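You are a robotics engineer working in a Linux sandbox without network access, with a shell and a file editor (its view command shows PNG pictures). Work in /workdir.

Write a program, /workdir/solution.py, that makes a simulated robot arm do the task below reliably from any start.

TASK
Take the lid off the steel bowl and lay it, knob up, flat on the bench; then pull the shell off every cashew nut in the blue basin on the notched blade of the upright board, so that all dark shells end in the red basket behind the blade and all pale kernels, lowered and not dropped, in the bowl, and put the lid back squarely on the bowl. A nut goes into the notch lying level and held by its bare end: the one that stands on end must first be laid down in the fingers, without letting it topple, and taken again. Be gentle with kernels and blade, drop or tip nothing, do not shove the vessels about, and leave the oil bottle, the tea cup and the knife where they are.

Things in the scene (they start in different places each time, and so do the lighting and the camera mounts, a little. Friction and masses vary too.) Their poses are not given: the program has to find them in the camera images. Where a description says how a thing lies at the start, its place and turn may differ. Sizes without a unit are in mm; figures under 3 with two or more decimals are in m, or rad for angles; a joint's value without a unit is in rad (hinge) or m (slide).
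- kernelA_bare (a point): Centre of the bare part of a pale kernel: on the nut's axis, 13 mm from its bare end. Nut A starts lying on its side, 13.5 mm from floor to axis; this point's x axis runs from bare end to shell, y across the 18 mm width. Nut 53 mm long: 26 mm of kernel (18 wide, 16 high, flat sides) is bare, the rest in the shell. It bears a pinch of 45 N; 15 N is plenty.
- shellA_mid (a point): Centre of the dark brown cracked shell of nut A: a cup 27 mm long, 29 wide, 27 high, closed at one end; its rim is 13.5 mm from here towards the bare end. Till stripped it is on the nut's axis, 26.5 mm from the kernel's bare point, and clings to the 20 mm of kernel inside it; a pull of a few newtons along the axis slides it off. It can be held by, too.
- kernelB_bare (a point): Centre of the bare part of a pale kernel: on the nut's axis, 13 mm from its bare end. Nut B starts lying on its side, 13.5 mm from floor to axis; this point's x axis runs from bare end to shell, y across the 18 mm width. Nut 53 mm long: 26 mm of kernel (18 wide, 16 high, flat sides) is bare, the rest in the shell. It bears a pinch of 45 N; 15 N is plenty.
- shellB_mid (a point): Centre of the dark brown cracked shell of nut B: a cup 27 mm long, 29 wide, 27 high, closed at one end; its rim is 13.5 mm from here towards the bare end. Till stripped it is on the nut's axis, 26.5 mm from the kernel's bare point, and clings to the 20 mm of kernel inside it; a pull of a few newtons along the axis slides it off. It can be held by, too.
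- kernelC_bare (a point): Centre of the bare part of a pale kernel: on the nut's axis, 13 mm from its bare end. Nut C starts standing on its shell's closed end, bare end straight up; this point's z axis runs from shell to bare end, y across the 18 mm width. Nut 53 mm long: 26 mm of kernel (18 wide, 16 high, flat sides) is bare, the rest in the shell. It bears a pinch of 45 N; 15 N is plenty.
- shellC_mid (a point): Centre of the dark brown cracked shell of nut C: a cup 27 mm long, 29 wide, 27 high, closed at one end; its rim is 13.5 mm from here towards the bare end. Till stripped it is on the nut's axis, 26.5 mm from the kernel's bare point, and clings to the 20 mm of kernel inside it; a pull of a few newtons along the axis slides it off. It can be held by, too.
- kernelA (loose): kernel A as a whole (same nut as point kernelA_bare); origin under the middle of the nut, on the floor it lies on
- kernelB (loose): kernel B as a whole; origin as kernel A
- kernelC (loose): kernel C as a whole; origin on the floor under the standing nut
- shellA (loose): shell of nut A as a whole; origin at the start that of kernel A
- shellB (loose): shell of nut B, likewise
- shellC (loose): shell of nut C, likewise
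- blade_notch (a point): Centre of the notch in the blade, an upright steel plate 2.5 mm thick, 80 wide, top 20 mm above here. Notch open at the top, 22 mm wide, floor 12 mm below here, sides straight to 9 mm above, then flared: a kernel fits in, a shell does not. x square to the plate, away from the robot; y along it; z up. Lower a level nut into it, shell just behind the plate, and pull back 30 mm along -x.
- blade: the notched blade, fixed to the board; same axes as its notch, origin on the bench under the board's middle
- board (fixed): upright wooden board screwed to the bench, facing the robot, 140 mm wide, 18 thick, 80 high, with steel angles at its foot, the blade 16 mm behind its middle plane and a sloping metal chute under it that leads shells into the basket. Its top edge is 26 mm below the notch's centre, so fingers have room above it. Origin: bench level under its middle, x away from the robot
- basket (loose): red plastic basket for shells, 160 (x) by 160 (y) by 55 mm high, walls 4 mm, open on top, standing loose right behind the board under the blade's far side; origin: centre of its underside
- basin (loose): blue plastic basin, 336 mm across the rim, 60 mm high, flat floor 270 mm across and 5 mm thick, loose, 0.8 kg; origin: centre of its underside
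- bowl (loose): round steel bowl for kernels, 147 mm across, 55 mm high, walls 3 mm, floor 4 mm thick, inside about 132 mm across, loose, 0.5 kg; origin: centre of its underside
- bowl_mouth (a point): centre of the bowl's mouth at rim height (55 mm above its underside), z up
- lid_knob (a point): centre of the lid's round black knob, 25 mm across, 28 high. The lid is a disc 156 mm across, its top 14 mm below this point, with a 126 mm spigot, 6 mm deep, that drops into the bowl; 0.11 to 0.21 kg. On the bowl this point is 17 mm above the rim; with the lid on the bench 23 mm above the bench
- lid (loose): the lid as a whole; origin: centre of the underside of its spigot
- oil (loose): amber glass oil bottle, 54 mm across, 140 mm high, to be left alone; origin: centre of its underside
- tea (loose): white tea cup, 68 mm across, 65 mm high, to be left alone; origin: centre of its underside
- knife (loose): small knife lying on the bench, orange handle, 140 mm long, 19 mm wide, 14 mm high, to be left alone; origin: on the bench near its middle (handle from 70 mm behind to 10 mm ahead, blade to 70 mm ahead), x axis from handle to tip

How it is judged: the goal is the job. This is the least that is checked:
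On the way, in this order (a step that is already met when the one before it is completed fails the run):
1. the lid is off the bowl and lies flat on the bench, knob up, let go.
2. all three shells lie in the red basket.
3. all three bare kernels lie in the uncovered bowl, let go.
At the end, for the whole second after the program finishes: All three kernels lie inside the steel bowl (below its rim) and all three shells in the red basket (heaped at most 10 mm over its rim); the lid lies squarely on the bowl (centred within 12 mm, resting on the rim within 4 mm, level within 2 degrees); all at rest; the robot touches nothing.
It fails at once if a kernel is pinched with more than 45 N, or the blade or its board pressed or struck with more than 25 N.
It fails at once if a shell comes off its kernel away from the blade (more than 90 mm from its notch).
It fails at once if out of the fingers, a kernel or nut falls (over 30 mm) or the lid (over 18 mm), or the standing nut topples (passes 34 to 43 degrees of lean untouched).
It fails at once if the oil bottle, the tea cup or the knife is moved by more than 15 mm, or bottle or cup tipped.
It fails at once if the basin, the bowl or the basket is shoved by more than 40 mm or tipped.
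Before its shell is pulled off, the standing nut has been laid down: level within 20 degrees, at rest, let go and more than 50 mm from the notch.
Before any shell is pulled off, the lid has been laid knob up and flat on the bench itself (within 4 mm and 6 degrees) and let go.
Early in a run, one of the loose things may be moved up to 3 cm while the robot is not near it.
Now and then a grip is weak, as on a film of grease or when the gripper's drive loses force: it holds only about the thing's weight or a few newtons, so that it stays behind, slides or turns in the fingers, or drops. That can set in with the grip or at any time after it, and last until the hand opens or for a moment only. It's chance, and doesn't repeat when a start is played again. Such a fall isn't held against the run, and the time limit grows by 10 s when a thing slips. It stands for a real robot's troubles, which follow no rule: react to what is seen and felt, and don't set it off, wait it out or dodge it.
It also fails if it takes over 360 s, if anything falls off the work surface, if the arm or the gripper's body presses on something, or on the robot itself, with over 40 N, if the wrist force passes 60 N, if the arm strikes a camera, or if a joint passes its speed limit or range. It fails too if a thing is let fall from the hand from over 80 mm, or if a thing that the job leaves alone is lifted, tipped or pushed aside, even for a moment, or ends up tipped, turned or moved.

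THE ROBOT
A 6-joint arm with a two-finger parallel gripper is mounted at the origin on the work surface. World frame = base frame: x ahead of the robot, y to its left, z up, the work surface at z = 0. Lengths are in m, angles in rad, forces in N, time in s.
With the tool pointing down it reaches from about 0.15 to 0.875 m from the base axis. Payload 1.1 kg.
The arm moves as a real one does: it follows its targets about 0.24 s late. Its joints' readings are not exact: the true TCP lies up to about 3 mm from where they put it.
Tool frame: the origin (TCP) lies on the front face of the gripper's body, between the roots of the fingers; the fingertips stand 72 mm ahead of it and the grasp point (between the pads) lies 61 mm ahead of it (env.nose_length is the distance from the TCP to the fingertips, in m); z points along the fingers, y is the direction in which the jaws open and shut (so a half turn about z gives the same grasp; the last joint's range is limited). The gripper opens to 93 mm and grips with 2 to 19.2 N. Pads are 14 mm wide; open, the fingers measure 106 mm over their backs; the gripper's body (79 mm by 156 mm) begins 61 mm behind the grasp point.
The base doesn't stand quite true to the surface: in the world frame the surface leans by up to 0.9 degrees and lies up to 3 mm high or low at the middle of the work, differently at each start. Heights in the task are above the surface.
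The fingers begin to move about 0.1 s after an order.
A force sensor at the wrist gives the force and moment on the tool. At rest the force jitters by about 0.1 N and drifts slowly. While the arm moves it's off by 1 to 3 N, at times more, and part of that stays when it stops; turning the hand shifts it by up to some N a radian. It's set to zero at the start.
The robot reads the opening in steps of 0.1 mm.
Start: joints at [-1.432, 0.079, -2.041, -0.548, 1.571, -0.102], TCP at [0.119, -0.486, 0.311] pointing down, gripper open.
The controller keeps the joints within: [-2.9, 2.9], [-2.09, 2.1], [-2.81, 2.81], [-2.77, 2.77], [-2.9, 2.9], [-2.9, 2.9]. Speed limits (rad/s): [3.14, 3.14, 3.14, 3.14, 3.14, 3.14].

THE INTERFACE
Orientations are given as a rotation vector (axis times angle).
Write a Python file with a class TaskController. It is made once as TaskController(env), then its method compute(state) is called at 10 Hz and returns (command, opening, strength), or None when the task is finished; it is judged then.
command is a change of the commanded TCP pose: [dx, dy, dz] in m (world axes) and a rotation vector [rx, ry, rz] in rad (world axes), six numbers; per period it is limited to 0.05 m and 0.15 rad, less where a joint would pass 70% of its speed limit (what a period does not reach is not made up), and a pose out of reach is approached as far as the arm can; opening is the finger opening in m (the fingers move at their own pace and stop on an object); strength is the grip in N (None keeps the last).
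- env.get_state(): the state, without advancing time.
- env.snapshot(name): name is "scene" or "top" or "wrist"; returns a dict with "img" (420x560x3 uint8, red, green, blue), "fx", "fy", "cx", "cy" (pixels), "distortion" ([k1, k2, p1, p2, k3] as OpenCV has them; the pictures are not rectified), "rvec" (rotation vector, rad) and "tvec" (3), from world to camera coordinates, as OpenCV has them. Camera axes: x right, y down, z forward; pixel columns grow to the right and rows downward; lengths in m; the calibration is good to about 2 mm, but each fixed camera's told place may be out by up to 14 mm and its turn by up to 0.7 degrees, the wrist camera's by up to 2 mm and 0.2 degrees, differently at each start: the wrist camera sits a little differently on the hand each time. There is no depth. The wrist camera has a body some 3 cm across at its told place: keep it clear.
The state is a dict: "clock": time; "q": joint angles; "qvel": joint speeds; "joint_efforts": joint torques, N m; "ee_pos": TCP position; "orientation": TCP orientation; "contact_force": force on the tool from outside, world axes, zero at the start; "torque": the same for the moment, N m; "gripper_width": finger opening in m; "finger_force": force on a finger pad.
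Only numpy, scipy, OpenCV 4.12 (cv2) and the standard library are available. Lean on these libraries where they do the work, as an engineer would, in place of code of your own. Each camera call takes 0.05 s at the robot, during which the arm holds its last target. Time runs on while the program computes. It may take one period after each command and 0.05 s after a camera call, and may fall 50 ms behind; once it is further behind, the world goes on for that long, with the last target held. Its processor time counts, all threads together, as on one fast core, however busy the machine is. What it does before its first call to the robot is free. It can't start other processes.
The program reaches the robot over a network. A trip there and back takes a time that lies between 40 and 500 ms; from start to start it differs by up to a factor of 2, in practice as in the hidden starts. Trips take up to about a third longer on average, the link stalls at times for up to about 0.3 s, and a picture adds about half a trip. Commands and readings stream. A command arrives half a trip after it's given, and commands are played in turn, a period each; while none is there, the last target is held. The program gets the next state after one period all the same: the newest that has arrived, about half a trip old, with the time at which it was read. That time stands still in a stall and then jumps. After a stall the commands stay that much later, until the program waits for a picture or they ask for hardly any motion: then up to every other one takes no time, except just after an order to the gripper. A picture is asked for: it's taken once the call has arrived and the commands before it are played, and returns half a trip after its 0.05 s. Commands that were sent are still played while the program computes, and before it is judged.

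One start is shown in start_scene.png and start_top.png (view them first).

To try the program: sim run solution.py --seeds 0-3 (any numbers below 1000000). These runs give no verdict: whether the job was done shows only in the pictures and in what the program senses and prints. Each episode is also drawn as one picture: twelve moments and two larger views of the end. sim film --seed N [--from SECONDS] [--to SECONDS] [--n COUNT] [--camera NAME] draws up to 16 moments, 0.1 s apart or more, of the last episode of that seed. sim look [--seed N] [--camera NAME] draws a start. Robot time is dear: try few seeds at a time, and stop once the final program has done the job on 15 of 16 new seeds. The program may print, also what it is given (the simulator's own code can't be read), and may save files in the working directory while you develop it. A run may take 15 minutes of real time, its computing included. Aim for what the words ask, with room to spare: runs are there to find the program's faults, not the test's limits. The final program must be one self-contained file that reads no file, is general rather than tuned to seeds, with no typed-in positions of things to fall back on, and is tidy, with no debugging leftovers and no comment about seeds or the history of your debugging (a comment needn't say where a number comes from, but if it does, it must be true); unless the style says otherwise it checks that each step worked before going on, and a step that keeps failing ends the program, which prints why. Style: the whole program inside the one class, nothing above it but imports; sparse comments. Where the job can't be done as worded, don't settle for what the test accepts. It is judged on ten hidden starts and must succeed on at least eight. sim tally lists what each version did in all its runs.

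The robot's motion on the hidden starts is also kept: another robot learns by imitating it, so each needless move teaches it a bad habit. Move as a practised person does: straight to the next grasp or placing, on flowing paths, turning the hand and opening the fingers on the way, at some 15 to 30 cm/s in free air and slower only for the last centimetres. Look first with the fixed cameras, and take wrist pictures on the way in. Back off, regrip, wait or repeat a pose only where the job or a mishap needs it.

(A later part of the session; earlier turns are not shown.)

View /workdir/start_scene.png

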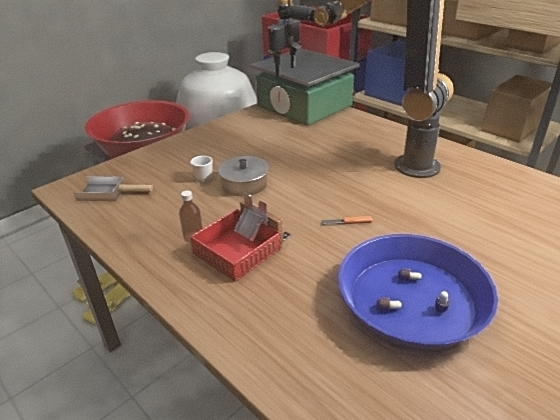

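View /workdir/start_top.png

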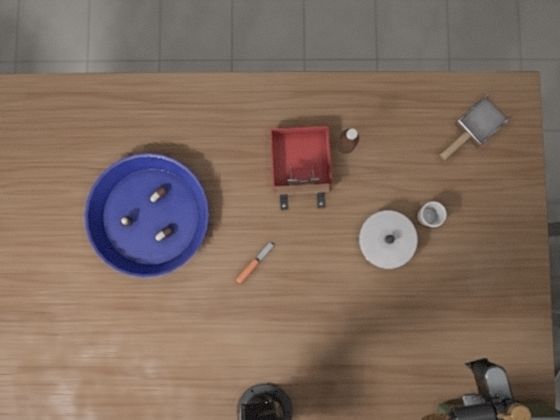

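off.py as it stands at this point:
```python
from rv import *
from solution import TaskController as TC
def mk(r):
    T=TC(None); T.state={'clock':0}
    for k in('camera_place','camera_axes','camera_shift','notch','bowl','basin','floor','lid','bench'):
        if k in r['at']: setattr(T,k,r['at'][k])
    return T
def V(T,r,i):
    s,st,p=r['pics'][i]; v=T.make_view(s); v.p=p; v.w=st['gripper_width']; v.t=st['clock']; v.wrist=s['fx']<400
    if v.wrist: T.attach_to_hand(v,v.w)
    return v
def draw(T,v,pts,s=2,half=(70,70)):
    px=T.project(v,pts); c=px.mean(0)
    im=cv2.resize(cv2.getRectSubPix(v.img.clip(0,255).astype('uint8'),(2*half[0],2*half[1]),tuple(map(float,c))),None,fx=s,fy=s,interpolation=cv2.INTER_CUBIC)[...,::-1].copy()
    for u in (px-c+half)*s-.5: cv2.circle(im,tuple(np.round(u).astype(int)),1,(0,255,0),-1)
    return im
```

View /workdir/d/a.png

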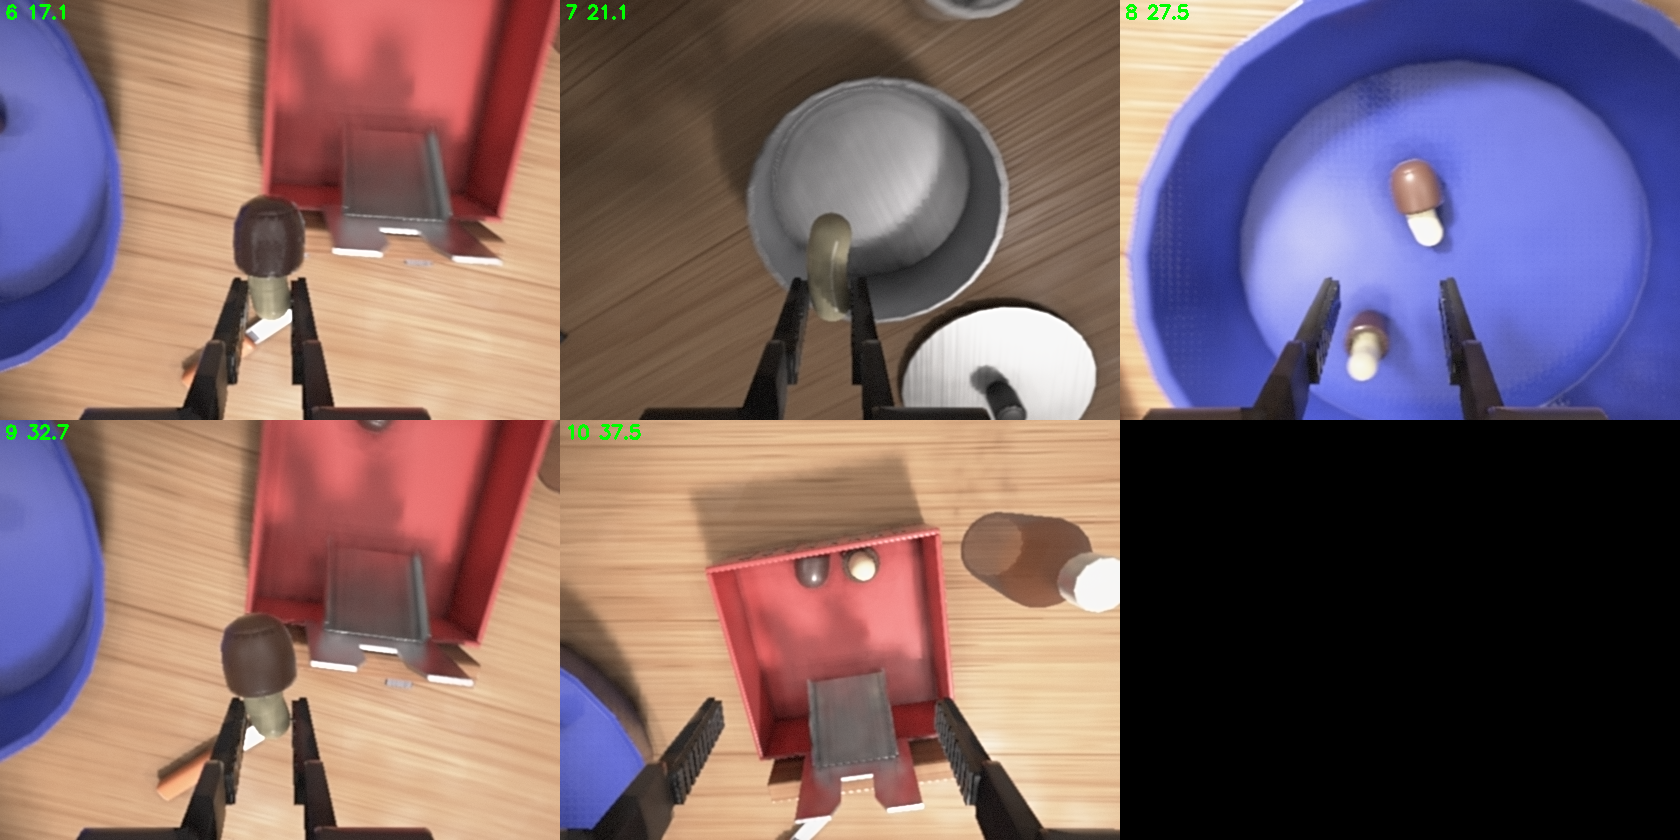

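```bash
cd /workdir && cat > t6.py <<'E'
from off import *
from types import SimpleNamespace as NS
from itertools import product
r=load('d/r_1799226470841.pkl'); T=mk(r); T.pose=r['at']['pose']
print([(i,s['fx']) for i,(s,_,_) in enumerate(r['pics'])])
top=V(T,r,4)
x,y,_=(T.spot_basket(top)[0]-T.notch[:3])@T.turn(T.notch[3])
T.obstacles=[*T.BOARD_BOXES,(*T.spot_bottle(top),.03,.03,.142),*[(x+s,y,.002,.08,.055) for s in(-.078,.078)],*[(x,y+s,.08,.002,.055) for s in(-.078,.078)]]
print(x,y,T.obstacles[4])
v=V(T,r,10); c=np.r_[T.at_notch(.1,0,0)[:2],T.bench+.003]
f=[T.identify(v,e,['lying','standing','bare']) for e in T.spot_ends(v,c,.17,True)]
f=[a for a in f if a.share>.55]
for a in f: print(a.kind,a.pose,a.share,(a.pose[:3]-T.notch[:3])@T.turn(T.notch[3]),T.spin_of(a.pose))
n=min(f,key=lambda a:a.misfit); T.nuts=[n]
p=n.pose[:3]+.015*T.UP
for tilt in (0,-.35,.35):
  for yaw in np.arange(-2.8,2.9,.4):
    h=np.r_[p,yaw,tilt]; _,last,o,i=T.joints(h)
    print(tilt,round(yaw,1),T.is_clear(h),T.is_clear(T.above(h,.04)),round(T.finger_room(h,.032),4),round(np.hypot(*i[:2]),3),round(i[2],3))
E
python3 t6.py
```

```text
[(0, 525.3622950065779), (1, 381.44862034454985), (2, 381.44862034454985), (3, 381.44862034454985), (4, 525.3622950065779), (5, 381.44862034454985), (6, 381.44862034454985), (7, 381.44862034454985), (8, 381.44862034454985), (9, 381.44862034454985), (10, 381.44862034454985)]
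0.061624573036562935 0.005972203908120333 (np.float64(0.11038767848176982), np.float64(-0.12278475530683504), 0.03, 0.03, 0.142)
standing [ 0.7339 -0.0306  0.0288  0.      1.571  -0.9517  0.0594] 0.8405797101449275 [ 0.1354 -0.0255 -0.0773] 0.06233351635703723
0 -2.8 False True 0.0 0.587 0.238
0 -2.4 False True 0.0 0.587 0.238
0 -2.0 True True 0.0034 0.587 0.238
0 -1.6 True True 0.0083 0.587 0.238
0 -1.2 True True 0.0078 0.587 0.238
0 -0.8 False True 0.0026 0.587 0.238
0 -0.4 False True 0.0 0.587 0.238
0 -0.0 False True 0.0 0.587 0.238
0 0.4 False True 0.0 0.587 0.238
0 0.8 False True 0.0 0.587 0.238
0 1.2 True True 0.0042 0.587 0.238
0 1.6 True True 0.0088 0.587 0.238
0 2.0 True True 0.0072 0.587 0.238
0 2.4 False True 0.0017 0.587 0.238
0 2.8 False False 0.0 0.587 0.238
-0.35 -2.8 False True 0.0002 0.657 0.273
-0.35 -2.4 True True 0.0 0.64 0.263
-0.35 -2.0 True True 0.0023 0.616 0.247
-0.35 -1.6 True True 0.008 0.589 0.227
-0.35 -1.2 True True 0.0081 0.564 0.206
-0.35 -0.8 True True 0.0043 0.545 0.188
-0.35 -0.4 False True 0.0 0.533 0.178
-0.35 -0.0 False False 0.0 0.529 0.176
-0.35 0.4 False False 0.0 0.534 0.183
-0.35 0.8 False False 0.0002 0.547 0.197
-0.35 1.2 False False 0.0052 0.569 0.217
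-0.35 1.6 False True 0.0092 0.595 0.239
-0.35 2.0 False False 0.0066 0.623 0.257
-0.35 2.4 False False 0.0005 0.646 0.27
-0.35 2.8 False False 0.0 0.659 0.276
0.35 -2.8 False False 0.0 0.533 0.181
0.35 -2.4 False False 0.0 0.545 0.195
0.35 -2.0 False False 0.0049 0.565 0.214
0.35 -1.6 False True 0.0088 0.591 0.236
0.35 -1.2 False False 0.0073 0.619 0.255
0.35 -0.8 False False 0.0015 0.643 0.268
0.35 -0.4 False False 0.0 0.658 0.276
0.35 -0.0 False True 0.0002 0.662 0.277
0.35 0.4 False True 0.0 0.655 0.272
0.35 0.8 True True 0.0 0.637 0.261
0.35 1.2 True True 0.0033 0.612 0.245
0.35 1.6 True True 0.0086 0.585 0.224
0.35 2.0 True True 0.0074 0.561 0.203
0.35 2.4 True True 0.0035 0.543 0.186
0.35 2.8 False False 0.0 0.532 0.177
```

```bash
cd /workdir && sed -i 's/^top=V(T,r,4)/top=V(T,r,4); d=T.lid-T.spot_lid(top,T.lid,.05); print(d); top.eye=top.eye+d/; s/for tilt in (0,-.35,.35)/for tilt in (0,-.35)/' t6.py && echo 'print(T.choose_hold(n))' >> t6.py && python3 t6.py; diff <(sed -n '/def choose_hold/,/def pick/p' dev.py) <(sed -n '/def choose_hold/,/def pick/p' solution.py); ls -la --time-style=full-iso d/r_1799226470841.pkl dev.py; ls -lt d | head -5
```

```text
[(0, 525.3622950065779), (1, 381.44862034454985), (2, 381.44862034454985), (3, 381.44862034454985), (4, 525.3622950065779), (5, 381.44862034454985), (6, 381.44862034454985), (7, 381.44862034454985), (8, 381.44862034454985), (9, 381.44862034454985), (10, 381.44862034454985)]
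[ 0.015 -0.     0.   ]
0.07646751204522458 0.0038073176681603384 (np.float64(0.12622016070970427), np.float64(-0.12509397736245045), 0.03, 0.03, 0.142)
standing [ 0.7339 -0.0306  0.0288  0.      1.571  -0.9517  0.0594] 0.8405797101449275 [ 0.1354 -0.0255 -0.0773] 0.06233351635703723
0 -2.8 False True 0.0058 0.587 0.238
0 -2.4 False True 0.0 0.587 0.238
0 -2.0 True True 0.0 0.587 0.238
0 -1.6 True True 0.0 0.587 0.238
0 -1.2 True True 0.0 0.587 0.238
0 -0.8 False True 0.0 0.587 0.238
0 -0.4 False True 0.0 0.587 0.238
0 -0.0 False True 0.0069 0.587 0.238
0 0.4 False True 0.0046 0.587 0.238
0 0.8 False True 0.0 0.587 0.238
0 1.2 True True 0.0 0.587 0.238
0 1.6 True True 0.0 0.587 0.238
0 2.0 True True 0.0 0.587 0.238
0 2.4 False True 0.0 0.587 0.238
0 2.8 False False 0.0004 0.587 0.238
-0.35 -2.8 False True 0.005 0.657 0.273
-0.35 -2.4 True True 0.001 0.64 0.263
-0.35 -2.0 True True 0.0 0.616 0.247
-0.35 -1.6 True True 0.0 0.589 0.227
-0.35 -1.2 True True 0.0 0.564 0.206
-0.35 -0.8 True True 0.0 0.545 0.188
-0.35 -0.4 False True 0.0 0.533 0.178
-0.35 -0.0 False False 0.005 0.529 0.176
-0.35 0.4 False False 0.0027 0.534 0.183
-0.35 0.8 False False 0.0 0.547 0.197
-0.35 1.2 False False 0.0 0.569 0.217
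-0.35 1.6 False True 0.0 0.595 0.239
-0.35 2.0 False False 0.0 0.623 0.257
-0.35 2.4 False False 0.0 0.646 0.27
-0.35 2.8 False False 0.0029 0.659 0.276
-rw-r--r-- 1 agent agent 7985366 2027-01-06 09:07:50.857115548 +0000 d/r_1799226470841.pkl
-rw-r--r-- 1 agent agent   59537 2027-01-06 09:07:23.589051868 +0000 dev.py
total 317744
-rw-r--r-- 1 agent agent  1682794 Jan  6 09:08 a.png
-rw-r--r-- 1 agent agent  7985366 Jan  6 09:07 r_1799226470841.pkl
-rw-r--r-- 1 agent agent 14533025 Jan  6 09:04 r_1799226294598.pkl
-rw-r--r-- 1 agent agent   784933 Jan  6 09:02 b.png
Traceback (most recent call last):
  File "/workdir/t6.py", line 20, in <module>
    print(T.choose_hold(n))
          ~~~~~~~~~~~~~^^^
  File "/workdir/solution.py", line 257, in choose_hold
    raise self.GiveUp("the nut lies where the hand cannot get at it")
solution.TaskController.GiveUp: the nut lies where the hand cannot get at it
```

```bash
cd /workdir && sim run solution.py --seeds 100-103 > f1.txt 2>&1; cat f1.txt
```

```text
seed 100: ran (77.14 s, 0.47 s of it while the program computed)
  peaks (forces smoothed over 0.04 s; joint_speed as a share of its limit): {'wrist_N': 13.07, 'joint_speed': 0.51}
  printed:
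       8.1 s  taking the lid off: ok
      10.2 s  finding the blade and the nuts: ok
      22.5 s  shelling a nut: ok
      37.3 s  shelling a nut: ok
      45.1 s  shelling a nut: the grip went weak
      64.8 s  shelling a nut: ok
      68.3 s  putting the lid on: the grip went weak
      74.8 s  putting the lid on: ok
      74.8 s  done
seed 101: ran (61.36 s, 0.32 s of it while the program computed)
  peaks (forces smoothed over 0.04 s; joint_speed as a share of its limit): {'wrist_N': 6.15, 'joint_speed': 0.52}
  printed:
       8.0 s  taking the lid off: ok
      10.2 s  finding the blade and the nuts: ok
      21.4 s  shelling a nut: ok
      34.5 s  shelling a nut: ok
      53.0 s  shelling a nut: ok
      59.4 s  putting the lid on: ok
      59.4 s  done
seed 102: ran (20.94 s, 0.09 s of it while the program computed)
  peaks (forces smoothed over 0.04 s; joint_speed as a share of its limit): {'wrist_N': 6.88, 'joint_speed': 0.2}
  printed:
       8.2 s  taking the lid off: ok
      10.7 s  finding the blade and the nuts: the basket is not to be seen
      12.3 s  finding the blade and the nuts: the basket is not to be seen
      13.4 s  finding the blade and the nuts: the basket is not to be seen
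      14.6 s  finding the blade and the nuts: the basket is not to be seen
      15.6 s  finding the blade and the nuts: the basket is not to be seen
      16.6 s  finding the blade and the nuts: the basket is not to be seen
      17.6 s  finding the blade and the nuts: the basket is not to be seen
      18.6 s  finding the blade and the nuts: the basket is not to be seen
      18.6 s  giving up: finding the blade and the nuts failed 8 times
seed 103: ran (85.07 s, 0.38 s of it while the program computed)
  peaks (forces smoothed over 0.04 s; joint_speed as a share of its limit): {'wrist_N': 5.53, 'joint_speed': 0.42}
  printed:
       8.2 s  taking the lid off: ok
      10.5 s  finding the blade and the nuts: ok
      18.1 s  shelling a nut: the grip went weak
      34.1 s  shelling a nut: ok
      41.2 s  shelling a nut: the grip went weak
      44.1 s  shelling a nut: the grip went weak
      56.9 s  shelling a nut: ok
      76.4 s  shelling a nut: ok
      83.0 s  putting the lid on: ok
      83.0 s  done
seed 100 drawn, picture: /workdir/pics/film_35_100.png
seed 101 drawn, picture: /workdir/pics/film_35_101.png
seed 102 drawn, picture: /workdir/pics/film_35_102.png
seed 103 drawn, picture: /workdir/pics/film_35_103.png
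4 run
```

View /workdir/pics/film_35_102.png

View /workdir/pics/film_35_100.png

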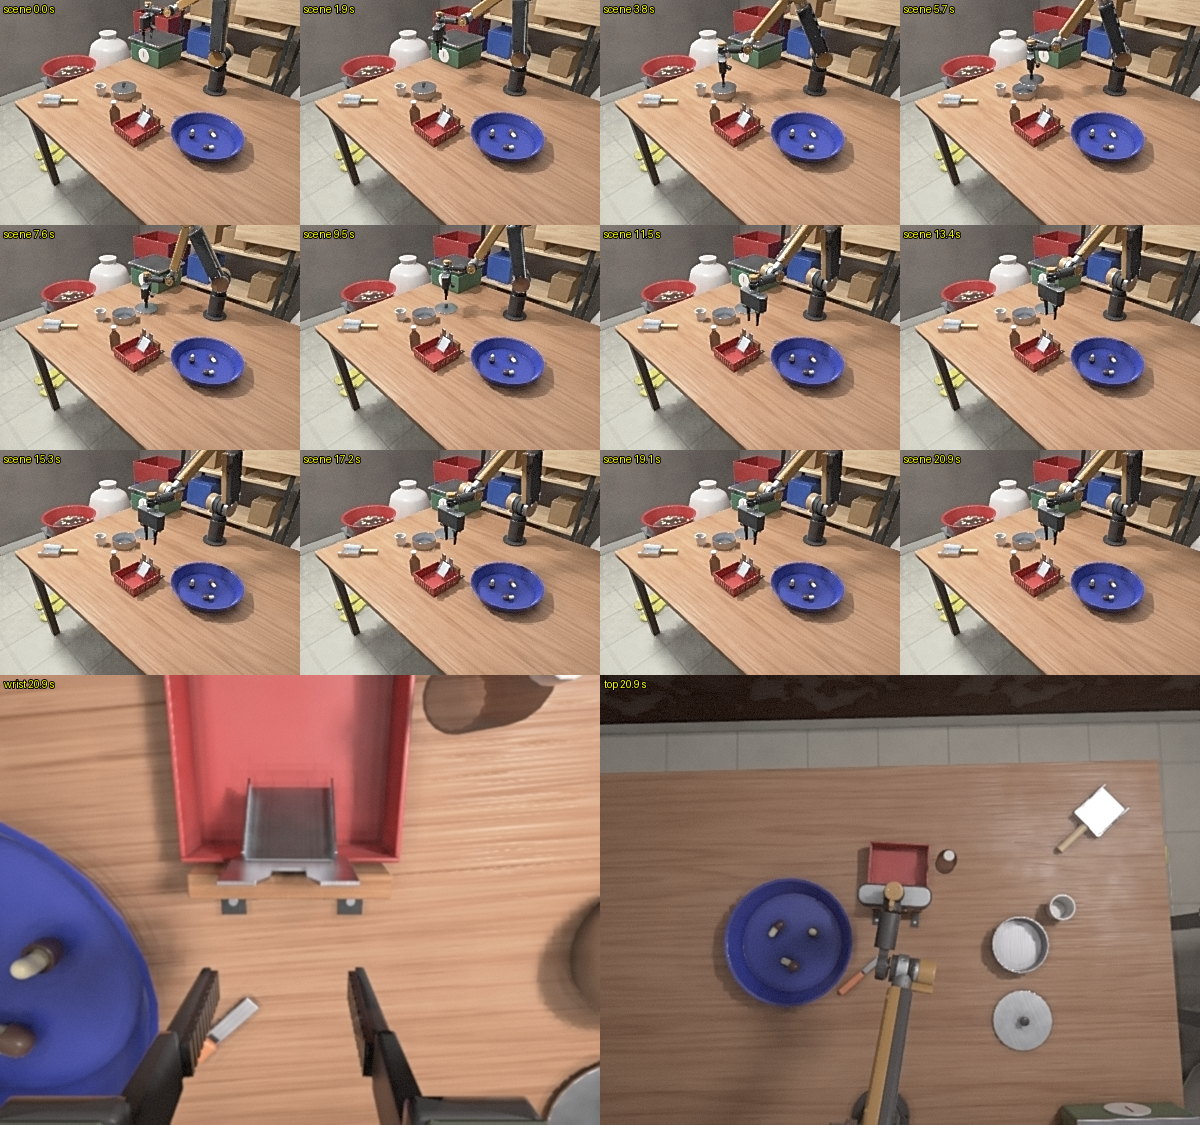

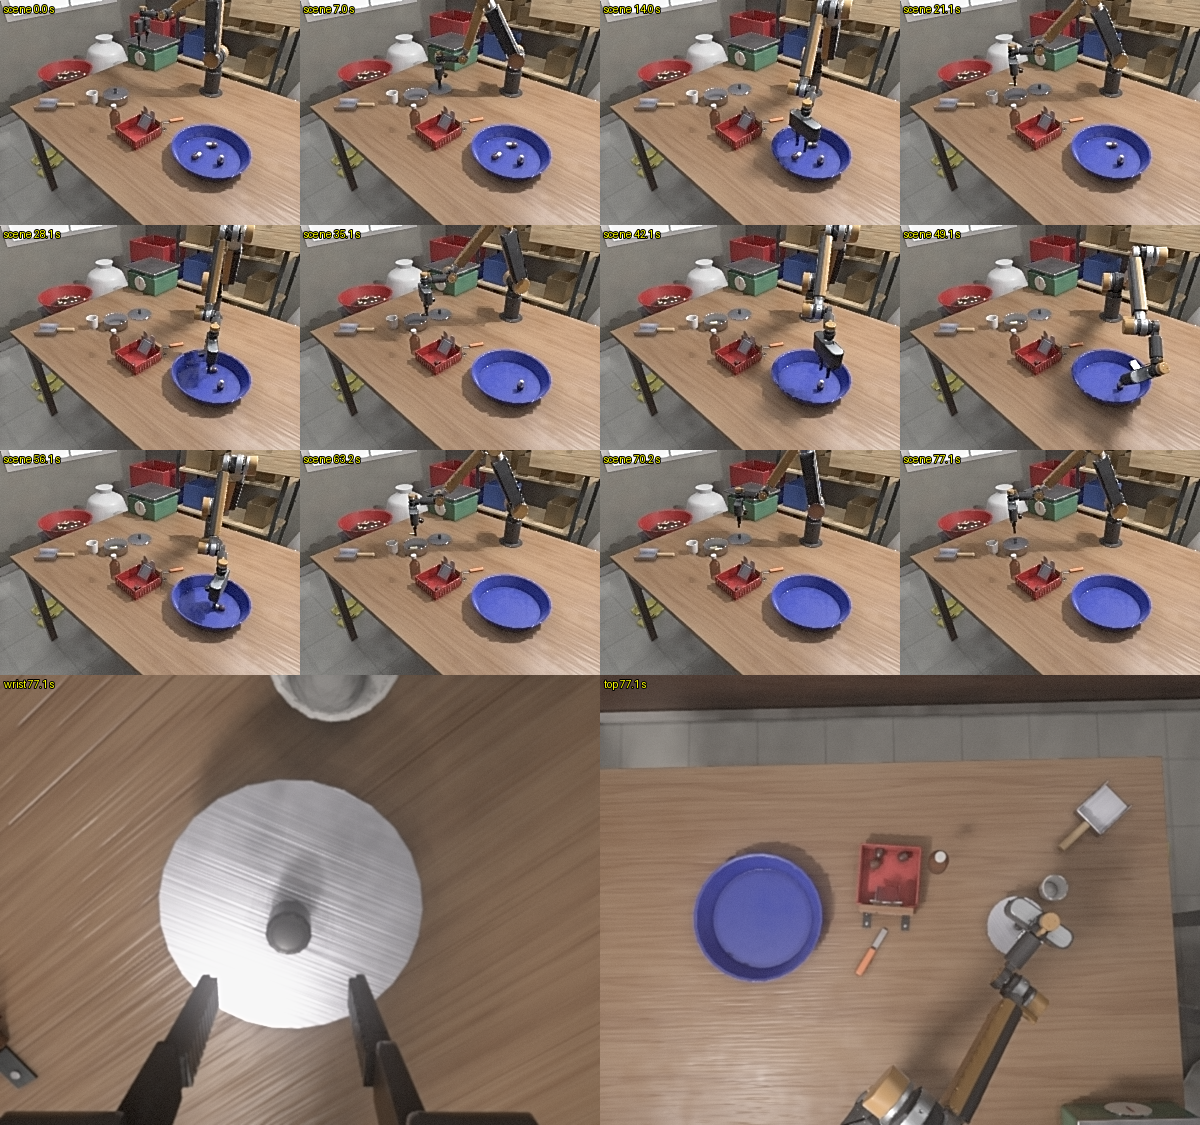

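```bash
cd /workdir && cat > t7.py <<'E'
from off import *
for f in sorted(glob.glob('d/r_*.pkl')):
    try: r=load(f); L=r['log']; L[0][0]['finger_force']
    except Exception as e: continue
    out=[]; cur=[]
    for st,p,op in L:
        if op==0 : cur.append(st['finger_force'])
        elif cur:
            a=np.array(cur); k=np.argmax(a>.1); a=a[k:]; out.append('%.0f/%.1f(%d)'%(a[0],a.min(),len(a))); cur=[]
    print(f[-10:],' '.join(out))
    tops=[i for i,(s,_,_) in enumerate(r['pics']) if s['fx']>400 and s['fx']<600]
    if len(tops)>1 and 'notch' in r['at']:
        T=mk(r)
        try: print('    bottle',[np.round(T.spot_bottle(T.make_view(r['pics'][i][0])),3) for i in tops[:2]])
        except Exception as e: print(e)
E
python3 t7.py
```

View /workdir/pics/film_35_103.png

```text
997499.pkl 15/15.0(30) 15/14.9(66) 15/15.0(69) 15/15.0(32) 15/15.0(66) 8/8.2(31)
    bottle [array([ 0.133, -0.116]), array([ 0.133, -0.116])]
083124.pkl 15/15.0(30) 15/14.9(73) 15/15.0(78) 15/14.9(25) 15/15.0(67) 15/15.0(31)
    bottle [array([ 0.108, -0.11 ]), array([ 0.108, -0.11 ])]
084968.pkl 15/15.0(29) 15/14.9(61) 15/14.9(67) 15/14.9(27) 15/15.0(63) 15/15.0(31)
    bottle [array([ 0.136, -0.119]), array([ 0.136, -0.119])]
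085703.pkl 15/15.0(30) 15/15.0(70) 13/13.2(83) 16/14.9(26) 15/15.0(67) 2/1.5(33)
    bottle [array([ 0.112, -0.12 ]), array([ 0.112, -0.12 ])]
086016.pkl 15/15.0(30) 15/14.9(64) 16/2.5(69) 15/15.0(28) 15/15.0(64) 15/15.0(32)
    bottle [array([ 0.125, -0.13 ]), array([ 0.125, -0.13 ])]
137536.pkl 7/7.1(30) 15/15.0(73) 15/14.9(72) 15/14.9(25) 15/14.9(70) 15/15.0(31)
    bottle [array([ 0.112, -0.124]), array([ 0.112, -0.124])]
148991.pkl 15/15.0(30) 15/14.9(73) 15/11.2(80) 15/0.0(30) 0/0.0(106) 15/15.0(31)
    bottle [array([ 0.113, -0.128]), array([ 0.113, -0.128])]
650739.pkl 15/15.0(31) 15/15.0(68) 15/15.0(84) 15/14.6(24) 15/15.0(68) 15/15.0(23)
    bottle [array([ 0.129, -0.133]), array([ 0.129, -0.133])]
651250.pkl 7/6.9(30) 15/15.0(63) 15/15.0(80) 15/14.9(27) 15/14.9(70) 15/15.0(22)
    bottle [array([ 0.115, -0.121]), array([ 0.115, -0.121])]
656070.pkl 15/15.0(30) 15/15.0(64) 15/15.0(67) 15/14.9(25) 15/15.0(73) 15/15.0(23)
    bottle [array([ 0.124, -0.126]), array([ 0.124, -0.126])]
666097.pkl 15/15.0(29) 15/15.0(64) 15/15.0(72) 0/0.4(31) 15/15.0(65) 15/0.0(13) 15/15.0(23)
    bottle [array([ 0.142, -0.123]), array([ 0.142, -0.123])]
714252.pkl 15/0.0(32) 15/15.0(70) 14/0.0(65)
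    bottle [array([ 0.11 , -0.123]), array([ 0.11 , -0.123])]
737819.pkl 15/15.0(35) 16/15.0(25)
    bottle [array([ 0.132, -0.12 ]), array([ 0.132, -0.12 ])]
934403.pkl 15/0.0(23)
012715.pkl 15/15.0(35) 15/0.0(29) 15/15.0(48) 15/15.0(66) 15/0.0(71) 15/15.0(56) 16/15.0(48) 1/1.0(28) 15/15.0(74) 15/15.0(23)
    bottle [array([ 0.132, -0.12 ]), array([ 0.132, -0.12 ])]
083054.pkl 15/0.0(23) 15/14.8(39) 15/15.0(70) 14/0.0(62)
    bottle [array([ 0.111, -0.123]), array([ 0.111, -0.123])]
154062.pkl 15/0.0(27) 15/15.0(31) 15/14.9(65) 15/15.0(68) 15/0.0(28) 15/14.8(25) 15/0.0(28) 15/14.9(64) 15/15.0(23)
    bottle [array([ 0.126, -0.108]), array([ 0.126, -0.108])]
294598.pkl 15/15.0(35) 15/15.0(2) 15/15.0(65) 14/6.3(17) 15/11.2(2) 15/15.0(80) 0/0.4(25) 15/15.0(66) 15/15.0(23)
    bottle [array([ 0.126, -0.107]), array([ 0.126, -0.107])]
470841.pkl 15/15.0(31) 15/15.0(70) 10/0.0(64)
    bottle [array([ 0.11 , -0.123]), array([ 0.11 , -0.123])]
```

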